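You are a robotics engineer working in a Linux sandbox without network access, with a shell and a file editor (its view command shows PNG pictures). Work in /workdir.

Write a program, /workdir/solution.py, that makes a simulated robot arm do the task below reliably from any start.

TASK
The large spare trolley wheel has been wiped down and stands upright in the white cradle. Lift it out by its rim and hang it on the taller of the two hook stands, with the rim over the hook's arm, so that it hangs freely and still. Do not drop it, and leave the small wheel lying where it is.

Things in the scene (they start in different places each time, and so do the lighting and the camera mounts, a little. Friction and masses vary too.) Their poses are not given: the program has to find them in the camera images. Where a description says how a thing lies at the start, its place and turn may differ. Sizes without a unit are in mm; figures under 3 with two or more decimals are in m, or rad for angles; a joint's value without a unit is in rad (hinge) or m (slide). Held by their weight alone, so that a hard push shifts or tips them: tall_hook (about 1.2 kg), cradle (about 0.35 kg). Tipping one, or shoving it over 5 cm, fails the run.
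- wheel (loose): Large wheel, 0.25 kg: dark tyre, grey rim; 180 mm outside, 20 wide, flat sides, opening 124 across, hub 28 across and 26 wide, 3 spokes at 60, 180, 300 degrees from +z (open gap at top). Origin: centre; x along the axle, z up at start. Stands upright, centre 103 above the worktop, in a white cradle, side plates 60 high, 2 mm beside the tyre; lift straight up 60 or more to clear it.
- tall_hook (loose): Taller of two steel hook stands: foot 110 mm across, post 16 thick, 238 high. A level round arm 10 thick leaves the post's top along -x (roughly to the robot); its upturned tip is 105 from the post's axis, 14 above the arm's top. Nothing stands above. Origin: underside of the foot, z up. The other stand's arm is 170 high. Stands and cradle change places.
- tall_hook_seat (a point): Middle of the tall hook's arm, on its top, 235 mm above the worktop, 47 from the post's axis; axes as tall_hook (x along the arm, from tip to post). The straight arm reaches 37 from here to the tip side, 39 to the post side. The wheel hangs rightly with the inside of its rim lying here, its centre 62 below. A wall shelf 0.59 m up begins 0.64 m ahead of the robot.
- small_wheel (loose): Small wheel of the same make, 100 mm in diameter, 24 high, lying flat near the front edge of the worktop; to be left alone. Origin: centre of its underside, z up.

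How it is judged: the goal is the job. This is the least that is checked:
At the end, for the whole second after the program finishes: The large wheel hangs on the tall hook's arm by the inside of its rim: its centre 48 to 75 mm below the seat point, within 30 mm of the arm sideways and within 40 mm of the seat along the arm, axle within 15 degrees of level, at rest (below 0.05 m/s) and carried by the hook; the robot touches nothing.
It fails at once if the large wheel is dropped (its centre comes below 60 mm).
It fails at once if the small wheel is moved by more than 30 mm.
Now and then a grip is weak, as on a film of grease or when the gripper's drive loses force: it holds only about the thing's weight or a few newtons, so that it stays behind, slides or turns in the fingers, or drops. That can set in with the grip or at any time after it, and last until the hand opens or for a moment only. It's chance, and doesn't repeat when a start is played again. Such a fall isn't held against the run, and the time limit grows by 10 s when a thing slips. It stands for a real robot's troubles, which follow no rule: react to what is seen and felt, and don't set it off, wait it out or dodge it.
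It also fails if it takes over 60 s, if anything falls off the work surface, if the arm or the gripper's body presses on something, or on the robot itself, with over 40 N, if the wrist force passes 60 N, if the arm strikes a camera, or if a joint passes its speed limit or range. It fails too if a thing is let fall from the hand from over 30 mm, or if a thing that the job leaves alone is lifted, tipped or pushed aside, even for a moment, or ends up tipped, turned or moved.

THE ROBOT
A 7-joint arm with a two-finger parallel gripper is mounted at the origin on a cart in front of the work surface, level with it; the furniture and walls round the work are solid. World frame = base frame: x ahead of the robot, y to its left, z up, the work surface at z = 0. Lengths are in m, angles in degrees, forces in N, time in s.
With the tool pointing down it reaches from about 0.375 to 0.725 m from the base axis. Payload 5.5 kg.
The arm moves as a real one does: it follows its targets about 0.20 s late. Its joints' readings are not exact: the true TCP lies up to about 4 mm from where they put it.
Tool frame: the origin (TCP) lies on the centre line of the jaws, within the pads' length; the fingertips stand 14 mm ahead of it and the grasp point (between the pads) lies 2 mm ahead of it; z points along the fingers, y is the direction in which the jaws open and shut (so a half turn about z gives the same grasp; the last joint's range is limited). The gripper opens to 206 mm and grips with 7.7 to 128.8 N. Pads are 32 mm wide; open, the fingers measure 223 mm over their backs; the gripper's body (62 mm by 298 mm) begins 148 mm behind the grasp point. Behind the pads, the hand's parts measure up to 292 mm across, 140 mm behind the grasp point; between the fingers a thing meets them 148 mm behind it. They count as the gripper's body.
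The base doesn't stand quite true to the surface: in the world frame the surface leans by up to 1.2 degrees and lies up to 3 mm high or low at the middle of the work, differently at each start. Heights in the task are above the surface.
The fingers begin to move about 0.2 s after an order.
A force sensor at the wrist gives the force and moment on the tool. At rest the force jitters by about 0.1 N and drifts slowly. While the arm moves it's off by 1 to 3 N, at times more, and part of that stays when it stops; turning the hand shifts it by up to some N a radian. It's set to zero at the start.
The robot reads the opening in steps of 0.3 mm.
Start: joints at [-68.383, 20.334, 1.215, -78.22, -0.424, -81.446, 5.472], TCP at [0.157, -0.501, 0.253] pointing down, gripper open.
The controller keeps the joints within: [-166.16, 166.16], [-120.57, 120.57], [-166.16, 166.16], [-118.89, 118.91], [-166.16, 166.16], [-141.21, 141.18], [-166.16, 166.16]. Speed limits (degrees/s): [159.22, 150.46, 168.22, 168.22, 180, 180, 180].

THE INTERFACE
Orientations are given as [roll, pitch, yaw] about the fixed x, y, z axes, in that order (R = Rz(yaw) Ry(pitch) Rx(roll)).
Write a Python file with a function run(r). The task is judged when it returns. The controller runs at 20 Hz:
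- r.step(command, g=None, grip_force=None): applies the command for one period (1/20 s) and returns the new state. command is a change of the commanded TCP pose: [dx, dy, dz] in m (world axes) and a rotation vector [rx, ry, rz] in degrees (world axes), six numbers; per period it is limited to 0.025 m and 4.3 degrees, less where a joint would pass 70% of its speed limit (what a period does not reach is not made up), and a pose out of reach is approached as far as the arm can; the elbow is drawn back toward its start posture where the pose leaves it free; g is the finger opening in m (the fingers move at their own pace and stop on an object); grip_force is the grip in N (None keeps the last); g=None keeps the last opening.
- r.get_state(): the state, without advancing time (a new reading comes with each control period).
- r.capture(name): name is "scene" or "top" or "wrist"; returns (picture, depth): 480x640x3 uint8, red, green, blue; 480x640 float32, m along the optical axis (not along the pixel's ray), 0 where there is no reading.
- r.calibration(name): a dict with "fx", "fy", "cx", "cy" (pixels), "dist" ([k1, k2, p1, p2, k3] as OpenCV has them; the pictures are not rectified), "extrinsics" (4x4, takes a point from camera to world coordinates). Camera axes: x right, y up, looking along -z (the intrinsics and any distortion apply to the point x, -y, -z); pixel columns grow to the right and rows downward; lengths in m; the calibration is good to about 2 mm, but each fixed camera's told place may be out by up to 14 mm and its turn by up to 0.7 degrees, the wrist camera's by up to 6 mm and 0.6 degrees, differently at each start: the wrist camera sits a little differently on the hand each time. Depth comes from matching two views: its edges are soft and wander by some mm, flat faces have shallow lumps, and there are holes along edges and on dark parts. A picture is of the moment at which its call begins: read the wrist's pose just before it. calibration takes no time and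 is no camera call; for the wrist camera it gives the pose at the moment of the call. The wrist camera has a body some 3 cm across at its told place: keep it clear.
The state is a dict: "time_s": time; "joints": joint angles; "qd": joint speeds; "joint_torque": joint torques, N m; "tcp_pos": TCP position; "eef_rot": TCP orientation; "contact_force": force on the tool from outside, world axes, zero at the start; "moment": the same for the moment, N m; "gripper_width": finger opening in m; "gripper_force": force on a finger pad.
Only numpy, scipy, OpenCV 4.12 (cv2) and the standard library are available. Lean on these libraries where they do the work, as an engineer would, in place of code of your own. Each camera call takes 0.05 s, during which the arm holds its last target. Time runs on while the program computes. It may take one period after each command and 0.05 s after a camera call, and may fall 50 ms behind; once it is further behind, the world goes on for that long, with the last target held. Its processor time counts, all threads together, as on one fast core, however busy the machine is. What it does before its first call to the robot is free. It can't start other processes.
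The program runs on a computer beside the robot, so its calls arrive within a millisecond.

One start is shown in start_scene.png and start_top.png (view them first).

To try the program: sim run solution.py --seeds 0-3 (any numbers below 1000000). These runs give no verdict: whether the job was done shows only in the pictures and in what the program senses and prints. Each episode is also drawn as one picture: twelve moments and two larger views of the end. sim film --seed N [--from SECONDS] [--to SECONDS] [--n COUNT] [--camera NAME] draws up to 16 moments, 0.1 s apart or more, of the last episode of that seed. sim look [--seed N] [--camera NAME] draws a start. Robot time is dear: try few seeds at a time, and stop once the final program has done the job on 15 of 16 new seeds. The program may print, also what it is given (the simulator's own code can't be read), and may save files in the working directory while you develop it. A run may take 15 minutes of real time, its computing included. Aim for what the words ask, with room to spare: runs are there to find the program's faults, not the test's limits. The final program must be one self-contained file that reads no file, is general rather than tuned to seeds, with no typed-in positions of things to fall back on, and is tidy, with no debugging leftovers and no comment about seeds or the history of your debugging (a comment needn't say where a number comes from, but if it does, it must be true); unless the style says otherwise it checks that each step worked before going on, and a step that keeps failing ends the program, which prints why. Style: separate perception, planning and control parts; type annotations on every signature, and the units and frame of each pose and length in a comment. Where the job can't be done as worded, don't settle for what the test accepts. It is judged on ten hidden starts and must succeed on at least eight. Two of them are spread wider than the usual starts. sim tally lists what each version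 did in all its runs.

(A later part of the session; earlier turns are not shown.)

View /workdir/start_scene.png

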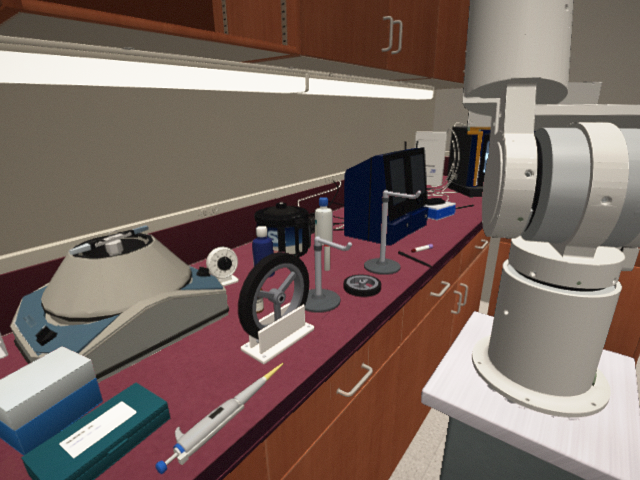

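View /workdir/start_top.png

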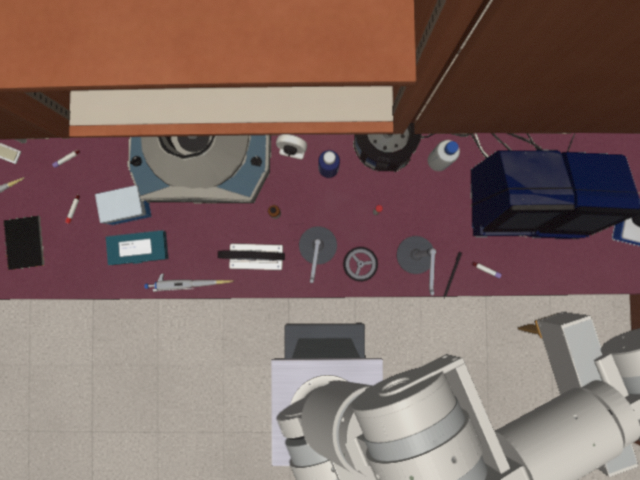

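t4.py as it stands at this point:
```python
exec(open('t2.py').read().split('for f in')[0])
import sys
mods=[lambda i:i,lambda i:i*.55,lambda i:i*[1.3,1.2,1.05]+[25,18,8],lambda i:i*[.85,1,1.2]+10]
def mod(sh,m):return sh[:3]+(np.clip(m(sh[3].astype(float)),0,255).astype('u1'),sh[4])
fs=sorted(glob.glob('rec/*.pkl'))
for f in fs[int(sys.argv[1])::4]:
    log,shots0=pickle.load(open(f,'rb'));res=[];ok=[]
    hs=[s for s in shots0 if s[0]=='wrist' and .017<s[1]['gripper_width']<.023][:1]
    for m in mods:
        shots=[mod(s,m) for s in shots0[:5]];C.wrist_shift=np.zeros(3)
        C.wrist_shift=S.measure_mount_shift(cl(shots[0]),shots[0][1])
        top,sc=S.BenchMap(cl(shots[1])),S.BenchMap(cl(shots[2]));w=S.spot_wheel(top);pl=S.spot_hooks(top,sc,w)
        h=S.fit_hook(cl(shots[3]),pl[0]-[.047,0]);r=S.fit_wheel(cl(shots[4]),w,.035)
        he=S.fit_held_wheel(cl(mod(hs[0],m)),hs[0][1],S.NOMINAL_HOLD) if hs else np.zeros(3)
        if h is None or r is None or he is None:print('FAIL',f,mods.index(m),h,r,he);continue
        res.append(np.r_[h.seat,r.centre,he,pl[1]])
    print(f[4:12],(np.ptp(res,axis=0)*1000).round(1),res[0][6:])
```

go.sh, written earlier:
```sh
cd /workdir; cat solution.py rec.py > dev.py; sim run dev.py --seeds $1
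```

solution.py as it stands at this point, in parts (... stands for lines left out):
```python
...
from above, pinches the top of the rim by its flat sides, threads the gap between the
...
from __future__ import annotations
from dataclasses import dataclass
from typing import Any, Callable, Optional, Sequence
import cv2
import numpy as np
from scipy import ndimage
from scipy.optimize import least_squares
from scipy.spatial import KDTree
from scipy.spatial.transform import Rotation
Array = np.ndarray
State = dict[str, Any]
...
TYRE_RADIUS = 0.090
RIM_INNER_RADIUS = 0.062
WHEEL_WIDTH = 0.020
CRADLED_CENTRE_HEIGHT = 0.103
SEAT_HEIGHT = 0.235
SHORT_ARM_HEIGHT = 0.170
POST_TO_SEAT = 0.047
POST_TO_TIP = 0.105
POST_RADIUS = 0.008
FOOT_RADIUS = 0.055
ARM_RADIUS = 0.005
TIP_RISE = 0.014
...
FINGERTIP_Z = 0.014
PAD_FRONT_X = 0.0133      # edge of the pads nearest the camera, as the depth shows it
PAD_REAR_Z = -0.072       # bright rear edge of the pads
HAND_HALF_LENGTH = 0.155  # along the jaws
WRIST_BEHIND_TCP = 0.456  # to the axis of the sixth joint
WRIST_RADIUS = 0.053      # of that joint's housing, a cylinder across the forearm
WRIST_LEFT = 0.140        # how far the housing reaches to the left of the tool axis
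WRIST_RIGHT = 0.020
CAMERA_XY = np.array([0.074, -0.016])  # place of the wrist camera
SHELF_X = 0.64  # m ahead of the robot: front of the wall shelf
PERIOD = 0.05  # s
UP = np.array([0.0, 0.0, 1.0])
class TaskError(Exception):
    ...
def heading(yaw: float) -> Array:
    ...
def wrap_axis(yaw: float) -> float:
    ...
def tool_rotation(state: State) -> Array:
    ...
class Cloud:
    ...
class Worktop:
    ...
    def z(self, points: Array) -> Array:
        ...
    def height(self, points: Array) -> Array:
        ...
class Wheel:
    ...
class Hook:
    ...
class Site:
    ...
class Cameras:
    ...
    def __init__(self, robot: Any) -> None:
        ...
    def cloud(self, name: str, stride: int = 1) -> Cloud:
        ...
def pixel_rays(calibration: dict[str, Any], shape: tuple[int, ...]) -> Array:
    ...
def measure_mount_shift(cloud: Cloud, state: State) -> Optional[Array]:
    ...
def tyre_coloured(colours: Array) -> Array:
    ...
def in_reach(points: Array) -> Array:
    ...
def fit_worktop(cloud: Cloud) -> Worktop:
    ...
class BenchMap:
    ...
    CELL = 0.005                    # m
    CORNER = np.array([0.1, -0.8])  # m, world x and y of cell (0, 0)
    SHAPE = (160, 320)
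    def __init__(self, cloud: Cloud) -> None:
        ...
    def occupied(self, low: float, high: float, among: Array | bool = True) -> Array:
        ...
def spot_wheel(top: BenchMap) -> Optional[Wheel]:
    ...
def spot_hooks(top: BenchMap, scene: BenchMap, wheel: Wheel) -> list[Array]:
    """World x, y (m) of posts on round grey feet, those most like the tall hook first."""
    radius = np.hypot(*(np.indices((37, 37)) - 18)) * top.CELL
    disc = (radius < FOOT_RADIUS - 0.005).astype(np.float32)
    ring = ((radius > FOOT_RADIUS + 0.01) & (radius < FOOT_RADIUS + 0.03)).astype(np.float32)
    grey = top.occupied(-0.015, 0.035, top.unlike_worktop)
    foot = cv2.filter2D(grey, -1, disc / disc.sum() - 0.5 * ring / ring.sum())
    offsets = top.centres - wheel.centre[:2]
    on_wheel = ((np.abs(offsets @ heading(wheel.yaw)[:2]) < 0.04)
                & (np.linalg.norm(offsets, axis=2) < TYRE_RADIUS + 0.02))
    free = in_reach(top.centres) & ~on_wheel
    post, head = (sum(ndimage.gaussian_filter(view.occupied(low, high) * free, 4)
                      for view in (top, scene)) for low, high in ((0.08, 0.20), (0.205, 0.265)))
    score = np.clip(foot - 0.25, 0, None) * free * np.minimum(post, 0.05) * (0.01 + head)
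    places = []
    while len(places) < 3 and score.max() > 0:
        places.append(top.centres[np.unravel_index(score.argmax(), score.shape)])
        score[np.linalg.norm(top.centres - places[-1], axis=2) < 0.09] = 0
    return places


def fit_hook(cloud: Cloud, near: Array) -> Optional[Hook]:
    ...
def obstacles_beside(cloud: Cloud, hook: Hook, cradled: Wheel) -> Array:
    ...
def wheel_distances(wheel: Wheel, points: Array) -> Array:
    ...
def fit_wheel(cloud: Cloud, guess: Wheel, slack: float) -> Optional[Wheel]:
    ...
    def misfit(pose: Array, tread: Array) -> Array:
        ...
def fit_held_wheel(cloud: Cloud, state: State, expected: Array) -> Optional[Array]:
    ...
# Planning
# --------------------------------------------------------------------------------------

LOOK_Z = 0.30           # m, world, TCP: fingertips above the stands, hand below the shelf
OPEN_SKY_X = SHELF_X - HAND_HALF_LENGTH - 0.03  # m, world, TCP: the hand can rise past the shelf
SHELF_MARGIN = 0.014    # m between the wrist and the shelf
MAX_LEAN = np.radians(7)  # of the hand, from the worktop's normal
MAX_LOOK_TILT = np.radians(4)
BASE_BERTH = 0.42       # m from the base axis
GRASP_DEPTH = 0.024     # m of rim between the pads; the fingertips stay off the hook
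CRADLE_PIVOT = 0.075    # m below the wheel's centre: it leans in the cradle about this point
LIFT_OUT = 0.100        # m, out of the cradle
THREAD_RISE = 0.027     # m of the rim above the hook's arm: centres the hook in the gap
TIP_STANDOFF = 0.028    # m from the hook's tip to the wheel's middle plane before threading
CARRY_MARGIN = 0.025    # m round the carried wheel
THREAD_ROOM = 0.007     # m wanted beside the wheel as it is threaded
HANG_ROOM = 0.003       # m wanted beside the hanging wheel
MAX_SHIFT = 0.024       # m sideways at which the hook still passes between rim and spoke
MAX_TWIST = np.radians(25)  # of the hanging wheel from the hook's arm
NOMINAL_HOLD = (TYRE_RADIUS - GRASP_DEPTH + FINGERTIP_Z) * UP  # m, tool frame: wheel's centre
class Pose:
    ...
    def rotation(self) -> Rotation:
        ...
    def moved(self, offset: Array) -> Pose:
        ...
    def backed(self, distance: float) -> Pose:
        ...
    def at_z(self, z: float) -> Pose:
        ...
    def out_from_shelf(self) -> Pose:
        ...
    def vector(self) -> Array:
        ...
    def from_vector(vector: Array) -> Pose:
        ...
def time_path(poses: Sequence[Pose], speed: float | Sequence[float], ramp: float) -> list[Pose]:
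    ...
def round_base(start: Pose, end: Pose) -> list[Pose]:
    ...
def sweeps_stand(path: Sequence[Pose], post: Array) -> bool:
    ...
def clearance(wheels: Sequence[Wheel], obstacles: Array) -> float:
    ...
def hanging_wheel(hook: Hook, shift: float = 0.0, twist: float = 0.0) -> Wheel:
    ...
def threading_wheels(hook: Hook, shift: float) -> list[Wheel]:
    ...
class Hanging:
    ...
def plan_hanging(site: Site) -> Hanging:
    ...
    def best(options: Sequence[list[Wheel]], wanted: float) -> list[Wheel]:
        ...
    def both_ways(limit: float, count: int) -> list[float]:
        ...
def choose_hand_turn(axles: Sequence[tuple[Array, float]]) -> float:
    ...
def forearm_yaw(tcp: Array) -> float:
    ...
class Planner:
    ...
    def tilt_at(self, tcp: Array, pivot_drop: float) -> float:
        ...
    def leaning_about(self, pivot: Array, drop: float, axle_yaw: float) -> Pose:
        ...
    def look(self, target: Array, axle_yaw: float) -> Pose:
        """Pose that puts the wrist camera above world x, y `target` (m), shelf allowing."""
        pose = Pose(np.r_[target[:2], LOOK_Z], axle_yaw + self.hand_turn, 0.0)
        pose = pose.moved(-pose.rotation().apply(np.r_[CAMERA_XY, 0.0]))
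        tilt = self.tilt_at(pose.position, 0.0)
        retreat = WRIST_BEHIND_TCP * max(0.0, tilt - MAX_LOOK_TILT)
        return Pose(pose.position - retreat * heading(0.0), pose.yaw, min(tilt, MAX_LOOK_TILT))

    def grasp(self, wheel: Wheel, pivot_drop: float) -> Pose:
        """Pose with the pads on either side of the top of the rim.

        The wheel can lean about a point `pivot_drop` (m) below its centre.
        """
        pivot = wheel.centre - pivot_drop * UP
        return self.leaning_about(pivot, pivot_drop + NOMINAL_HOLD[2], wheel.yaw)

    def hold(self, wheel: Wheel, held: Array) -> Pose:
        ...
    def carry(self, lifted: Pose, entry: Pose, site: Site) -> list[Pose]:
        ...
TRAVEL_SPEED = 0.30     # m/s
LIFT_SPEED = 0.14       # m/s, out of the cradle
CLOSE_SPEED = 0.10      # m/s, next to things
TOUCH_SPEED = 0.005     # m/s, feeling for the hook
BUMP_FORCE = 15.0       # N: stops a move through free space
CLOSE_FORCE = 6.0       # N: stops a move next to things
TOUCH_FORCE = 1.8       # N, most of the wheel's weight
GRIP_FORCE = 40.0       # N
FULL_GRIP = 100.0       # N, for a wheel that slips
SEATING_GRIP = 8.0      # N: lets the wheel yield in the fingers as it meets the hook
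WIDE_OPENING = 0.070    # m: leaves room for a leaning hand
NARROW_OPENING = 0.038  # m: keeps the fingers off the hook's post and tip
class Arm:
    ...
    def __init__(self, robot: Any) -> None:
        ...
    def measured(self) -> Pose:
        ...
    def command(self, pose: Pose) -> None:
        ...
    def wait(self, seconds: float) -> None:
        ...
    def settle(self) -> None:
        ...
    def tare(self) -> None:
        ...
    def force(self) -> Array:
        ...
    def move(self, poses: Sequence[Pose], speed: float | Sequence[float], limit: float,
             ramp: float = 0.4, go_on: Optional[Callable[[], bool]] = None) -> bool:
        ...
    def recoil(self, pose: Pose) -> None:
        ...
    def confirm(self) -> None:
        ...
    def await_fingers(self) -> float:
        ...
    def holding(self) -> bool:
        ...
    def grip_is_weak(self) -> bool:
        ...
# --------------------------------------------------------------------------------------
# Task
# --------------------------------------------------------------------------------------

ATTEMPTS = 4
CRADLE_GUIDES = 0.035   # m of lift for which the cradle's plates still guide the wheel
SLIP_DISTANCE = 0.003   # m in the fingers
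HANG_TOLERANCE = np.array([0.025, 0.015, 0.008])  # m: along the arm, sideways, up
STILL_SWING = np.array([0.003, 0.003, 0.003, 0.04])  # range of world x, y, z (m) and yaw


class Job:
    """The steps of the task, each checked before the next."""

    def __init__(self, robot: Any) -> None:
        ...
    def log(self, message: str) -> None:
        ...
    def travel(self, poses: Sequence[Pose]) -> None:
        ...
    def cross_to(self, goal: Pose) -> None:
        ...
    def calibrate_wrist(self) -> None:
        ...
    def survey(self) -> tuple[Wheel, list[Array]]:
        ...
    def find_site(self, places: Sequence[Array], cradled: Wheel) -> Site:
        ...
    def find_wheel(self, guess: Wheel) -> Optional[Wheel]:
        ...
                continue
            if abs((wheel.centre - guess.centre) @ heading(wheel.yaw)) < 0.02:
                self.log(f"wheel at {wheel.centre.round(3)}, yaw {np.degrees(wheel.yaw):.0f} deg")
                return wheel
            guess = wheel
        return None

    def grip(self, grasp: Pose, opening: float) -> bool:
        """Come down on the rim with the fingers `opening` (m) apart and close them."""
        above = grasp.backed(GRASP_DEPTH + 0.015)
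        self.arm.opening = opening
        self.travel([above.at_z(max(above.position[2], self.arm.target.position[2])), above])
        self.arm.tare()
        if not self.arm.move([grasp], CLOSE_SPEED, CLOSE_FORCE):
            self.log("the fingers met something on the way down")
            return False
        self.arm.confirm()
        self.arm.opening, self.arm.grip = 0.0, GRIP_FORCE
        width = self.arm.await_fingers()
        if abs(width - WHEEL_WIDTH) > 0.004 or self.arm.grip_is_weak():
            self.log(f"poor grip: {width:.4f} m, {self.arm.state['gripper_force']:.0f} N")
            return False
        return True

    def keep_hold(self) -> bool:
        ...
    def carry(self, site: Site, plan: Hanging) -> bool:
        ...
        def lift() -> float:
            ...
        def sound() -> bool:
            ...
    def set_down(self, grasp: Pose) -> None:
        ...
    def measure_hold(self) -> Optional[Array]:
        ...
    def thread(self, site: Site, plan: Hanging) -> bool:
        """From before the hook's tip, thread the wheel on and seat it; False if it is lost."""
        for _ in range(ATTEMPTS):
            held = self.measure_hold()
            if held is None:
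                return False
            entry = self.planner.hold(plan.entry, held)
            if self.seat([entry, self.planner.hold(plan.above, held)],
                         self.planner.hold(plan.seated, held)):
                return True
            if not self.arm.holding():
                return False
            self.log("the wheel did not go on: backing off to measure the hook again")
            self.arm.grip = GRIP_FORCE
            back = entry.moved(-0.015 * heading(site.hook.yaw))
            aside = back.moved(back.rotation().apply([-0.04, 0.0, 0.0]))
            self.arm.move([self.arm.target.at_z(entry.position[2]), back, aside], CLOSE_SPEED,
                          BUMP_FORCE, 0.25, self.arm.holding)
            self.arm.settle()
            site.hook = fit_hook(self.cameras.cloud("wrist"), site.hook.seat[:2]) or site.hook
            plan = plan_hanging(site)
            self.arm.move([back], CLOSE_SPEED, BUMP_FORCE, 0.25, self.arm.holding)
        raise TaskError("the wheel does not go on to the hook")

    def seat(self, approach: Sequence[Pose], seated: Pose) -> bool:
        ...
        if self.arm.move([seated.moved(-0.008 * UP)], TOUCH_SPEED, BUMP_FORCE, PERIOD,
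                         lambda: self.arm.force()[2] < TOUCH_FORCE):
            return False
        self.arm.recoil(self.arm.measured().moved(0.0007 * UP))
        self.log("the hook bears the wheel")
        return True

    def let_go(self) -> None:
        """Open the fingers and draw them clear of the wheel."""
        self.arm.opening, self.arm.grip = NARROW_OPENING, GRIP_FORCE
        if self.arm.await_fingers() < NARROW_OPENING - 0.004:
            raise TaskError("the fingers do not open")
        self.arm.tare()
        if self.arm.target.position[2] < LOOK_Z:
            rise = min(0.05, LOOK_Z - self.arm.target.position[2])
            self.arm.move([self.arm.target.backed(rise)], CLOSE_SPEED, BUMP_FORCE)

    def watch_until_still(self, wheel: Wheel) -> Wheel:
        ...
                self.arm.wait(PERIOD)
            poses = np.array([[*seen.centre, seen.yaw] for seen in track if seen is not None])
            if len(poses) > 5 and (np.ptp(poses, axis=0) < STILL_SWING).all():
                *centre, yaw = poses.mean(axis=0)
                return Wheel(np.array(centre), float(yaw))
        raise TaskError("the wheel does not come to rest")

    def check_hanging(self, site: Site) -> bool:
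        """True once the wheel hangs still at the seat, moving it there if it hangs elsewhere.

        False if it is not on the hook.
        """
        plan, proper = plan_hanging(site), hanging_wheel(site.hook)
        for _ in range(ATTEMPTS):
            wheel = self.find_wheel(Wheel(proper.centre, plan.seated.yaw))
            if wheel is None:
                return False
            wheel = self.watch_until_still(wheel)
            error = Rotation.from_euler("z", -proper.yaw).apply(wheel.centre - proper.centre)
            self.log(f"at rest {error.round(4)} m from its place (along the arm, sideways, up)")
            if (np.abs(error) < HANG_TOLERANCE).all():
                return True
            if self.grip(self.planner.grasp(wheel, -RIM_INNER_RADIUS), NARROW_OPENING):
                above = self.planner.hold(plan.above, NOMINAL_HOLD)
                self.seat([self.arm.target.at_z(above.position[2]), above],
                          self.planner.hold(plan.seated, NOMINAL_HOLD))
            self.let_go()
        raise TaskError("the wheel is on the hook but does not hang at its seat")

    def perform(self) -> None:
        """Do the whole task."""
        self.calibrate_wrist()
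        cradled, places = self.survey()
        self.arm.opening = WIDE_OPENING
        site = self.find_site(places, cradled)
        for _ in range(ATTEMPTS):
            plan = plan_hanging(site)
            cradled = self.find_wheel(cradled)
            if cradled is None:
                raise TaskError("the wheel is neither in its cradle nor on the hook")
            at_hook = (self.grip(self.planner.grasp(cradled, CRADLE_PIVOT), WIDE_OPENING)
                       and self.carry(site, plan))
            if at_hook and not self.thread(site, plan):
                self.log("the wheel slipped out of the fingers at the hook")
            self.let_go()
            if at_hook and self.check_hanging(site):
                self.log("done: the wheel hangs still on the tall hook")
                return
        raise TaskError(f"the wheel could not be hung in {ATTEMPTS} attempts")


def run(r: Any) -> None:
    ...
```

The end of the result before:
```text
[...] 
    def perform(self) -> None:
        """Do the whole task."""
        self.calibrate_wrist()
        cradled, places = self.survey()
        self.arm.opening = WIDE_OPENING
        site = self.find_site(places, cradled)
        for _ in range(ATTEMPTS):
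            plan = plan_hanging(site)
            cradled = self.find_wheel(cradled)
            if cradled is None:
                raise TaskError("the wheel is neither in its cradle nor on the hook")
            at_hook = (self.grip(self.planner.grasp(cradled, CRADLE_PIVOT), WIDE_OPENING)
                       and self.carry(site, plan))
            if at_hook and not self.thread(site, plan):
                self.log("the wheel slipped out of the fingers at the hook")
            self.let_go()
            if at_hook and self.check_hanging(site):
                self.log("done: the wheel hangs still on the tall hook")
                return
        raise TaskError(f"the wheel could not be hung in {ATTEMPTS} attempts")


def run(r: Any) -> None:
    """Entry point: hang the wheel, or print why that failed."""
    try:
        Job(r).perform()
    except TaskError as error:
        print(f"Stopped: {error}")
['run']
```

```bash
cd /workdir; python3 - <<'E'
s=open('solution.py').read()
def between(a,b,new):
    global s
    i=s.index(a);j=s.index(b,i);s=s[:i]+new+s[j:]
def rep(a,b):
    global s
    assert s.count(a)==1,a
    s=s.replace(a,b)
rep("foot - 0.25","foot - 0.5")
between('    def grasp(self','    def hold(','''    def grasp(self, wheel: Wheel) -> Pose:
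        """Pose with the pads on either side of the top of the cradled wheel's rim."""
        pivot = wheel.centre - CRADLE_PIVOT * UP
        return self.leaning_about(pivot, CRADLE_PIVOT + NOMINAL_HOLD[2], wheel.yaw)

''')
rep('''grasp: Pose, opening: float) -> bool:
        """Come down on the rim with the fingers `opening` (m) apart and close them."""''','''grasp: Pose) -> bool:
        """Come down on the rim and close the fingers; True if they hold it firmly."""''')
rep("self.arm.opening = opening\n","self.arm.opening = WIDE_OPENING\n")
rep('''            entry = self.planner.hold(plan.entry, held)
            if self.seat([entry, self.planner.hold(plan.above, held)],
                         self.planner.hold(plan.seated, held)):
                return True
''','''            if self.seat(plan, held):
                self.log("the hook bears the wheel")
                return True
''')
rep('''            back = entry.moved(-0.015 * heading(site.hook.yaw))
''','''            back = self.planner.hold(plan.entry, held).moved(-0.015 * heading(site.hook.yaw))
''')
rep("at_z(entry.position[2]), back","at_z(back.position[2]), back")
between('    def seat(','    def let_go','''    def seat(self, plan: Hanging, held: Array) -> bool:
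        """Pass a wheel at `held` (m, tool frame) along the arm and lower it; True once borne."""
        entry, above, seated = (self.planner.hold(wheel, held)
                                for wheel in (plan.entry, plan.above, plan.seated))
        self.arm.rest_force = np.array(self.arm.state["contact_force"])
        if not self.arm.move([entry, above, seated.moved(0.004 * UP)], CLOSE_SPEED, CLOSE_FORCE,
                             0.25, self.keep_hold):
            short = np.linalg.norm(self.arm.measured().position - seated.position)
            return short < 0.012 and self.arm.holding()
        self.arm.grip = SEATING_GRIP
        self.arm.confirm()
        self.arm.tare()
        if self.arm.move([seated.moved(-0.008 * UP)], TOUCH_SPEED, BUMP_FORCE, PERIOD,
                         lambda: self.arm.force()[2] < TOUCH_FORCE):
            # Slippery pads pass on no force, but the hook then pushes the wheel up between them.
            now = self.measure_hold()
            return now is not None and held[2] - now[2] > SLIP_DISTANCE
        self.arm.recoil(self.arm.measured().moved(0.0007 * UP))
        return True

''')
between('    def check_hanging','    def perform','''    def check_hanging(self, site: Site) -> bool:
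        """True once the wheel hangs still at the seat; False if it is not on the hook."""
        proper = hanging_wheel(site.hook)
        wheel = self.find_wheel(plan_hanging(site).seated)
        if wheel is None:
            return False
        wheel = self.watch_until_still(wheel)
        error = Rotation.from_euler("z", -proper.yaw).apply(wheel.centre - proper.centre)
        self.log(f"at rest {error.round(4)} m from its place (along the arm, sideways, up)")
        if (np.abs(error) > HANG_TOLERANCE).any():
            raise TaskError("the wheel is on the hook but does not hang at its seat")
        return True

''')
rep('''(self.grip(self.planner.grasp(cradled, CRADLE_PIVOT), WIDE_OPENING)
                       and self.carry(site, plan))''','''self.grip(self.planner.grasp(cradled)) and self.carry(site, plan)''')
rep("[0.025, 0.015, 0.008]","[0.030, 0.015, 0.008]")
rep("MAX_LOOK_TILT = np.radians(4)\n","MAX_LOOK_TILT = np.radians(4)  # beyond this the hand draws back for a picture instead\n")
open('solution.py','w').write(s)
E
for i in 0 1 2 3; do OMP_NUM_THREADS=1 python3 t4.py $i & done 2>&1 | grep -ciE 'fail|error'; wait; sim run solution.py --seeds 100-107
```

```text
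0
seed 100: ran (23.09 s, 0.29 s of it while the program computed)
  peaks (forces smoothed over 0.04 s; joint_speed as a share of its limit): {'wrist_N': 11.03, 'joint_speed': 0.21}
  printed:
    [ 4.6 s] hook seat at [0.462 0.327 0.233], yaw -13 deg
    [ 7.3 s] wheel at [ 0.424 -0.191  0.101], yaw -23 deg
    [18.2 s] the hook bears the wheel
    [20.9 s] wheel at [0.463 0.326 0.17 ], yaw -14 deg
    [21.8 s] at rest [ 0.0017 -0.0007 -0.0005] m from its place (along the arm, sideways, up)
    [21.8 s] done: the wheel hangs still on the tall hook
seed 101: ran (20.45 s, 0.25 s of it while the program computed)
  peaks (forces smoothed over 0.04 s; joint_speed as a share of its limit): {'wrist_N': 10.05, 'joint_speed': 0.24}
  printed:
    [ 4.0 s] hook seat at [0.425 0.169 0.231], yaw 3 deg
    [ 6.0 s] wheel at [ 0.504 -0.024  0.101], yaw 6 deg
    [15.4 s] the hook bears the wheel
    [18.3 s] wheel at [0.424 0.168 0.168], yaw 4 deg
    [19.1 s] at rest [-0.0009 -0.0015 -0.0008] m from its place (along the arm, sideways, up)
    [19.1 s] done: the wheel hangs still on the tall hook
seed 102: ran (19.46 s, 0.41 s of it while the program computed)
  peaks (forces smoothed over 0.04 s; joint_speed as a share of its limit): {'wrist_N': 6.69, 'joint_speed': 0.26}
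  printed:
    [ 3.4 s] hook seat at [ 0.557 -0.298  0.228], yaw -5 deg
    [ 5.5 s] wheel at [ 0.514 -0.002  0.099], yaw -1 deg
    [14.5 s] the hook bears the wheel
    [17.3 s] wheel at [ 0.558 -0.297  0.166], yaw -5 deg
    [18.2 s] at rest [ 0.0008  0.0004 -0.0005] m from its place (along the arm, sideways, up)
    [18.2 s] done: the wheel hangs still on the tall hook
seed 103: ran (24.02 s, 0.32 s of it while the program computed)
  peaks (forces smoothed over 0.04 s; joint_speed as a share of its limit): {'wrist_N': 8.36, 'joint_speed': 0.32}
  printed:
    [ 5.1 s] hook seat at [0.447 0.302 0.232], yaw 11 deg
    [ 8.0 s] wheel at [ 0.474 -0.237  0.099], yaw 22 deg
    [19.1 s] the hook bears the wheel
    [21.9 s] wheel at [0.448 0.302 0.17 ], yaw 11 deg
    [22.7 s] at rest [ 0.0014 -0.0004  0.    ] m from its place (along the arm, sideways, up)
    [22.7 s] done: the wheel hangs still on the tall hook
seed 104: ran (20.01 s, 0.36 s of it while the program computed)
  peaks (forces smoothed over 0.04 s; joint_speed as a share of its limit): {'wrist_N': 6.06, 'joint_speed': 0.28}
  printed:
    [ 3.9 s] hook seat at [0.54  0.001 0.233], yaw -10 deg
    [ 5.5 s] wheel at [ 0.58  -0.29   0.097], yaw -7 deg
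    [15.0 s] the hook bears the wheel
    [17.9 s] wheel at [0.541 0.002 0.171], yaw -10 deg
    [18.7 s] at rest [ 0.0003  0.0005 -0.0002] m from its place (along the arm, sideways, up)
    [18.7 s] done: the wheel hangs still on the tall hook
seed 105: ran (22.26 s, 0.31 s of it while the program computed)
  peaks (forces smoothed over 0.04 s; joint_speed as a share of its limit): {'wrist_N': 6.78, 'joint_speed': 0.26}
  printed:
    [ 4.4 s] hook seat at [ 0.443 -0.252  0.238], yaw 1 deg
    [ 7.6 s] wheel at [0.461 0.325 0.104], yaw 10 deg
    [17.5 s] the hook bears the wheel
    [20.1 s] wheel at [ 0.443 -0.253  0.175], yaw 2 deg
    [21.0 s] at rest [-0.     -0.0008 -0.0005] m from its place (along the arm, sideways, up)
    [21.0 s] done: the wheel hangs still on the tall hook
seed 106: ran (23.92 s, 0.42 s of it while the program computed)
  peaks (forces smoothed over 0.04 s; joint_speed as a share of its limit): {'wrist_N': 8.65, 'joint_speed': 0.22}
  printed:
    [ 4.9 s] hook seat at [0.465 0.362 0.237], yaw -1 deg
    [ 8.2 s] wheel at [ 0.415 -0.242  0.097], yaw -17 deg
    [19.1 s] the hook bears the wheel
    [21.8 s] wheel at [0.466 0.362 0.175], yaw -1 deg
    [22.6 s] at rest [ 0.0007  0.0001 -0.0005] m from its place (along the arm, sideways, up)
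    [22.6 s] done: the wheel hangs still on the tall hook
seed 107: ran (20.57 s, 0.42 s of it while the program computed)
  peaks (forces smoothed over 0.04 s; joint_speed as a share of its limit): {'wrist_N': 10.28, 'joint_speed': 0.19}
  printed:
    [ 4.3 s] hook seat at [0.452 0.209 0.234], yaw 7 deg
    [ 5.9 s] wheel at [0.475 0.01  0.102], yaw -22 deg
    [15.5 s] the hook bears the wheel
    [18.4 s] wheel at [0.45  0.208 0.171], yaw 8 deg
    [19.3 s] at rest [-0.0013 -0.0007 -0.0008] m from its place (along the arm, sideways, up)
    [19.3 s] done: the wheel hangs still on the tall hook
seed 100 drawn, picture: /workdir/pics/film_38_100.png
seed 101 drawn, picture: /workdir/pics/film_38_101.png
seed 102 drawn, picture: /workdir/pics/film_38_102.png
seed 103 drawn, picture: /workdir/pics/film_38_103.png
seed 104 drawn, picture: /workdir/pics/film_38_104.png
seed 105 drawn, picture: /workdir/pics/film_38_105.png
seed 106 drawn, picture: /workdir/pics/film_38_106.png
seed 107 drawn, picture: /workdir/pics/film_38_107.png
8 run
```

```bash
cd /workdir; sim run solution.py --seeds 108-115; python3 - <<'E'
import cv2,glob,numpy as np
ims=[cv2.resize(cv2.imread(glob.glob(f'pics/film_*_{s}.png')[0])[675:],None,fx=.66,fy=.66,interpolation=cv2.INTER_AREA) for s in range(100,116)]
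for k,n in ((0,'a'),(8,'b')):cv2.imwrite(f'pics/{n}.png',np.vstack([np.hstack(ims[i:i+2]) for i in range(k,k+8,2)]))
E
sim tally
```

View /workdir/pics/a.png

View /workdir/pics/b.png

```text
seed 108: ran (20.43 s, 0.38 s of it while the program computed)
  peaks (forces smoothed over 0.04 s; joint_speed as a share of its limit): {'wrist_N': 13.19, 'joint_speed': 0.2}
  printed:
    [ 4.4 s] hook seat at [0.405 0.255 0.238], yaw -4 deg
    [ 6.1 s] wheel at [ 0.496 -0.036  0.104], yaw -18 deg
    [15.6 s] the hook bears the wheel
    [18.3 s] wheel at [0.406 0.255 0.175], yaw -4 deg
    [19.1 s] at rest [ 0.0006 -0.0003 -0.0006] m from its place (along the arm, sideways, up)
    [19.1 s] done: the wheel hangs still on the tall hook
seed 109: ran (22.97 s, 0.37 s of it while the program computed)
  peaks (forces smoothed over 0.04 s; joint_speed as a share of its limit): {'wrist_N': 12.9, 'joint_speed': 0.33}
  printed:
    [ 5.0 s] hook seat at [0.477 0.295 0.231], yaw -5 deg
    [ 7.5 s] wheel at [ 0.469 -0.187  0.108], yaw 16 deg
    [18.0 s] the hook bears the wheel
    [20.8 s] wheel at [0.476 0.293 0.169], yaw -5 deg
    [21.7 s] at rest [-0.0005 -0.0014 -0.0001] m from its place (along the arm, sideways, up)
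    [21.7 s] done: the wheel hangs still on the tall hook
seed 110: ran (24.08 s, 0.38 s of it while the program computed)
  peaks (forces smoothed over 0.04 s; joint_speed as a share of its limit): {'wrist_N': 6.57, 'joint_speed': 0.21}
  printed:
    [ 4.8 s] hook seat at [0.469 0.368 0.237], yaw 1 deg
    [ 7.7 s] wheel at [ 0.464 -0.278  0.101], yaw -17 deg
    [19.3 s] the hook bears the wheel
    [21.9 s] wheel at [0.47  0.368 0.174], yaw 1 deg
    [22.8 s] at rest [ 0.0012 -0.0003 -0.001 ] m from its place (along the arm, sideways, up)
    [22.8 s] done: the wheel hangs still on the tall hook
seed 111: ran (23.01 s, 0.36 s of it while the program computed)
  peaks (forces smoothed over 0.04 s; joint_speed as a share of its limit): {'wrist_N': 7.98, 'joint_speed': 0.27}
  printed:
    [ 4.3 s] hook seat at [0.382 0.195 0.235], yaw 5 deg
    [ 6.8 s] wheel at [ 0.538 -0.296  0.105], yaw 2 deg
    [17.8 s] the hook bears the wheel
    [20.9 s] wheel at [0.383 0.194 0.173], yaw 6 deg
    [21.7 s] at rest [ 0.0008 -0.0011 -0.0005] m from its place (along the arm, sideways, up)
    [21.7 s] done: the wheel hangs still on the tall hook
seed 112: ran (20.52 s, 0.27 s of it while the program computed)
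  peaks (forces smoothed over 0.04 s; joint_speed as a share of its limit): {'wrist_N': 8.19, 'joint_speed': 0.38}
  printed:
    [ 3.7 s] hook seat at [0.476 0.    0.233], yaw -13 deg
    [ 5.8 s] wheel at [ 0.496 -0.256  0.102], yaw 19 deg
    [15.3 s] the hook bears the wheel
    [18.4 s] wheel at [ 0.476 -0.001  0.17 ], yaw -12 deg
    [19.2 s] at rest [ 0.0009 -0.001  -0.0004] m from its place (along the arm, sideways, up)
    [19.2 s] done: the wheel hangs still on the tall hook
seed 113: ran (19.47 s, 0.37 s of it while the program computed)
  peaks (forces smoothed over 0.04 s; joint_speed as a share of its limit): {'wrist_N': 7.63, 'joint_speed': 0.27}
  printed:
    [ 3.3 s] hook seat at [ 0.546 -0.239  0.235], yaw 4 deg
    [ 5.5 s] wheel at [0.501 0.012 0.105], yaw 8 deg
    [14.6 s] the hook bears the wheel
    [17.3 s] wheel at [ 0.546 -0.239  0.173], yaw 3 deg
    [18.2 s] at rest [ 0.0003  0.0001 -0.0005] m from its place (along the arm, sideways, up)
    [18.2 s] done: the wheel hangs still on the tall hook
seed 114: ran (22.36 s, 0.31 s of it while the program computed)
  peaks (forces smoothed over 0.04 s; joint_speed as a share of its limit): {'wrist_N': 6.12, 'joint_speed': 0.39}
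  printed:
    [ 4.4 s] hook seat at [ 0.453 -0.253  0.236], yaw 7 deg
    [ 6.8 s] wheel at [0.467 0.156 0.099], yaw -22 deg
    [17.3 s] the hook bears the wheel
    [20.2 s] wheel at [ 0.453 -0.254  0.173], yaw 7 deg
    [21.1 s] at rest [ 0.     -0.0009 -0.0006] m from its place (along the arm, sideways, up)
    [21.1 s] done: the wheel hangs still on the tall hook
seed 115: ran (18.29 s, 0.29 s of it while the program computed)
  peaks (forces smoothed over 0.04 s; joint_speed as a share of its limit): {'wrist_N': 14.4, 'joint_speed': 0.33}
  printed:
    [ 3.1 s] hook seat at [ 0.521 -0.253  0.234], yaw 10 deg
    [ 4.4 s] wheel at [ 0.413 -0.121  0.102], yaw -20 deg
    [13.4 s] the hook bears the wheel
    [16.1 s] wheel at [ 0.522 -0.253  0.172], yaw 10 deg
    [17.0 s] at rest [ 0.001  -0.0006 -0.0002] m from its place (along the arm, sideways, up)
    [17.0 s] done: the wheel hangs still on the tall hook
seed 108 drawn, picture: /workdir/pics/film_46_108.png
seed 109 drawn, picture: /workdir/pics/film_46_109.png
seed 110 drawn, picture: /workdir/pics/film_46_110.png
seed 111 drawn, picture: /workdir/pics/film_46_111.png
seed 112 drawn, picture: /workdir/pics/film_46_112.png
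seed 113 drawn, picture: /workdir/pics/film_46_113.png
seed 114 drawn, picture: /workdir/pics/film_46_114.png
seed 115 drawn, picture: /workdir/pics/film_46_115.png
8 run
version 1, grab.py: 6 runs, on seeds 0-5; peak wrist force 0 N, highest fall 0 mm, largest shift of a thing to be left alone 0 mm
version 2, ex.py: 1 runs, on seeds 0; peak wrist force 3 N, highest fall 0 mm, largest shift of a thing to be left alone 0 mm
version 3, dev.py: 3 runs, on seeds 0-2; peak wrist force 35 N, highest fall 0 mm, largest shift of a thing to be left alone 3 mm
version 4, dev.py: 8 runs, on seeds 3-10; peak wrist force 18 N, highest fall 4 mm, largest shift of a thing to be left alone 8 mm
version 5, dev.py: 11 runs, on seeds 4,8-9,11-18; peak wrist force 50 N, highest fall 0 mm, largest shift of a thing to be left alone 7 mm
version 6, dev.py: 1 runs, on seeds 14; peak wrist force 10 N, highest fall 0 mm, largest shift of a thing to be left alone 0 mm
version 7, solution.py as it stands: 16 runs, on seeds 100-115; peak wrist force 14 N, highest fall 0 mm, largest shift of a thing to be left alone 6 mm
```

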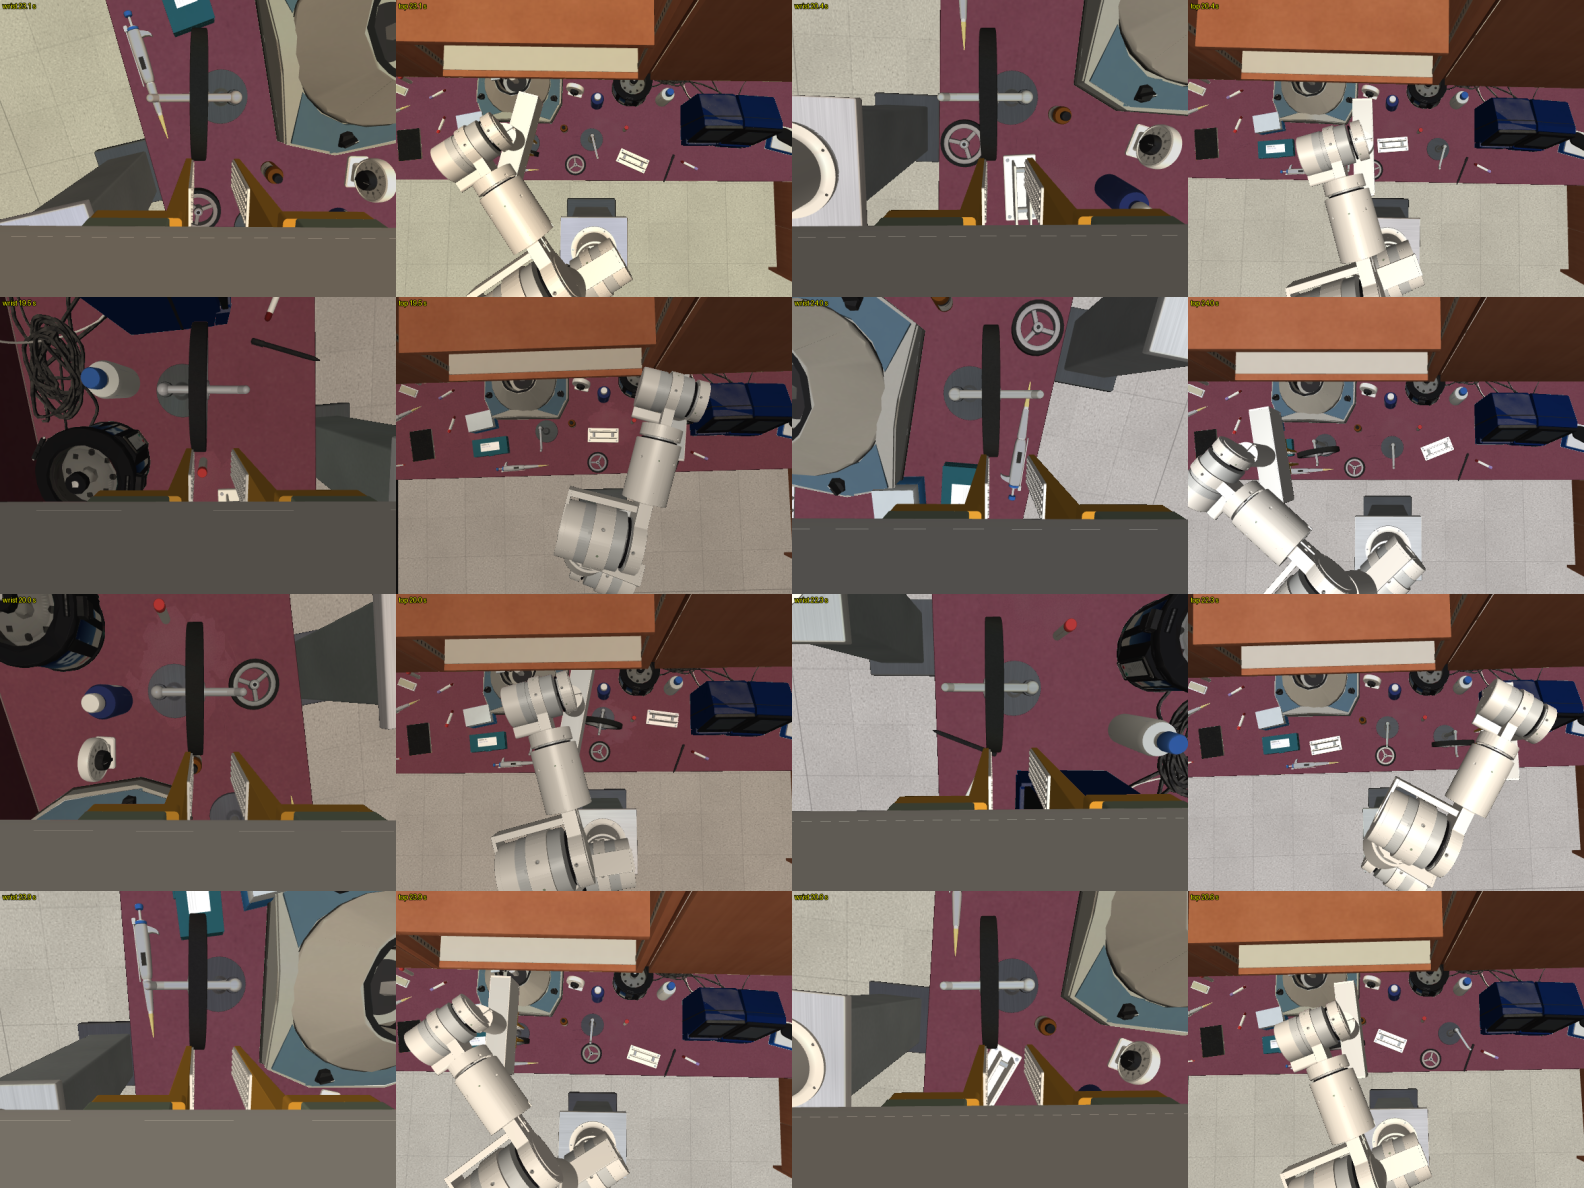

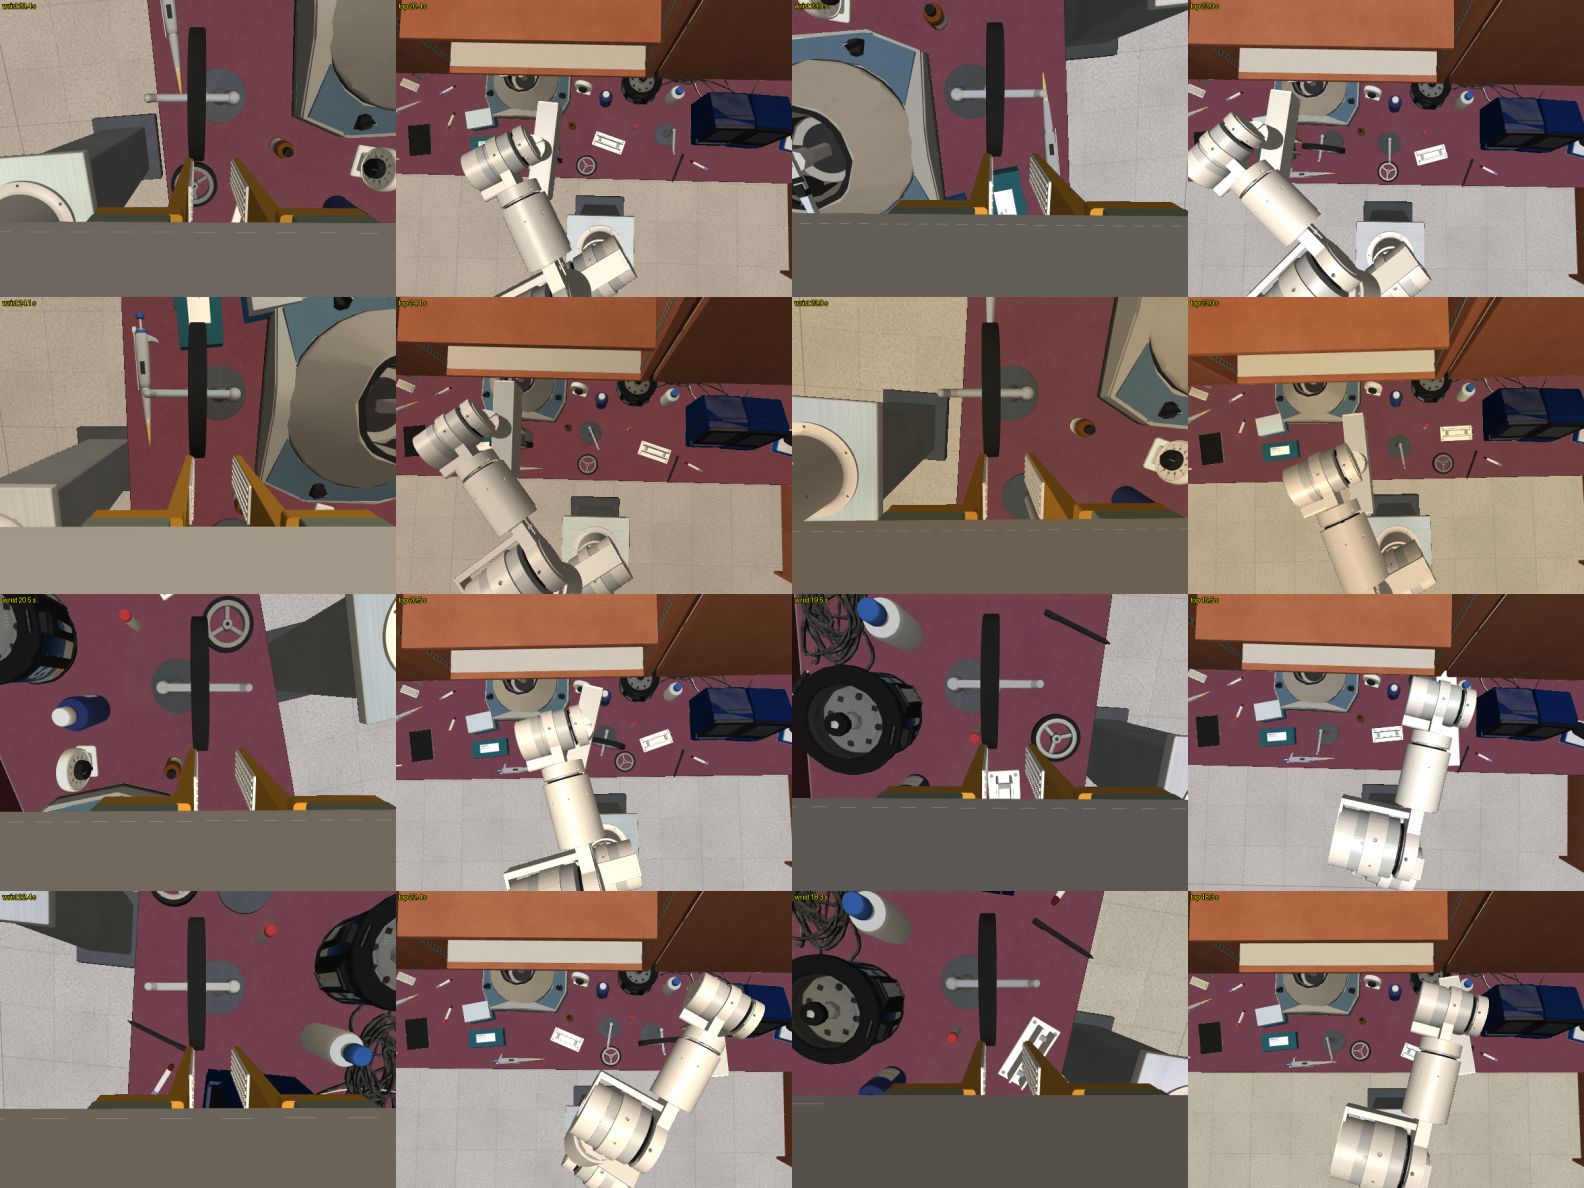

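```bash
cd /workdir; cat > mock.py <<'E'
import numpy as np,solution as S
from scipy.spatial.transform import Rotation as Ro
class M:
    def __init__(s,pose,pad):s.p=pose.position.copy();s.R=pose.rotation();s.q=[s.p.copy()]*4;s.t=0;s.pad=pad;s.f=40;s.top=0;s.mx=0
    def get_state(s):
        f,w=s.pad(s.t,s.f)
        return dict(time_s=s.t,tcp_pos=s.q[0],eef_rot=s.R.as_euler('xyz',degrees=True),contact_force=np.zeros(3),gripper_force=f,gripper_width=w)
    def step(s,c,g=None,grip_force=None):
        s.mx=max(s.mx,np.linalg.norm(c[:3]));s.p=s.p+c[:3];s.R=Ro.from_rotvec(c[3:],degrees=True)*s.R;s.q=s.q[1:]+[s.p];s.t+=.05;s.f=grip_force or s.f;s.top=max(s.top,s.p[2]);return s.get_state()
site=S.Site(S.Hook(np.array([.45,.25,.235]),0.),np.zeros((0,3)),np.array([.5,-.25]));plan=S.plan_hanging(site)
for name,pad in dict(lasting=lambda t,f:(f if t<.45 else 6,.02),dip=lambda t,f:(20 if .44<t<.46 else f,.02),late=lambda t,f:(f if t<1.3 else 6,.02),lost=lambda t,f:(f,.02) if t<.6 else (0,0)).items():
    g=S.Planner(-np.pi/2,0).grasp(S.Wheel(np.array([.5,0,.103]),0.));m=M(g,pad);j=S.Job(m);j.arm.grip=40.
    print(name,j.carry(site,plan),(m.p-g.position).round(3),'top',round(m.top-g.position[2],3),'step',round(m.mx,3))
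for name,seq in dict(greasy=[.08,.072],missed=[.08]*20).items():
    m=M(S.Planner(-np.pi/2,0).hold(plan.entry,S.NOMINAL_HOLD),lambda t,f:(f,.02));j=S.Job(m);j.arm.grip=40.;it=iter(seq)
    j.cameras.cloud=lambda *a:None;S.fit_held_wheel=lambda *a:np.array([0,0,next(it)]);S.fit_hook=lambda *a:None
    try:print(name,j.thread(site,plan))
    except S.TaskError as e:print(name,'stopped:',e,round(m.t))
E
python3 mock.py; rm -rf rec data ex.pkl dev.py __pycache__; mkdir -p scratch; mv v*.py t?.py ex.py grab.py lg.py rec.py mock.py go.sh scratch/; ls; sim tally | tail -1
```

```text
[ 0.5 s] the grip has weakened: squeezing harder
[ 0.5 s] the lift is not sound: setting the wheel down again
lasting False [0. 0. 0.] top 0.052 step 0.021
[ 0.4 s] the grip has weakened: squeezing harder
dip True [-0.136  0.25   0.097] top 0.099 step 0.015
[ 1.3 s] the grip has weakened: squeezing harder
late True [-0.136  0.25   0.097] top 0.099 step 0.015
[ 0.6 s] the wheel slipped out of the fingers
lost False [0.    0.    0.059] top 0.059 step 0.007
[ 4.4 s] the wheel has moved in the fingers by [ 0.     0.    -0.008]
[ 4.4 s] the hook bears the wheel
greasy True
[ 4.4 s] the wheel did not go on: backing off to measure the hook again
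[12.1 s] the wheel did not go on: backing off to measure the hook again
[19.8 s] the wheel did not go on: backing off to measure the hook again
[27.5 s] the wheel did not go on: backing off to measure the hook again
missed stopped: the wheel does not go on to the hook 31
pics
scratch
solution.py
start_scene.png
start_top.png
version 7, solution.py as it stands: 16 runs, on seeds 100-115; peak wrist force 14 N, highest fall 0 mm, largest shift of a thing to be left alone 6 mm
```

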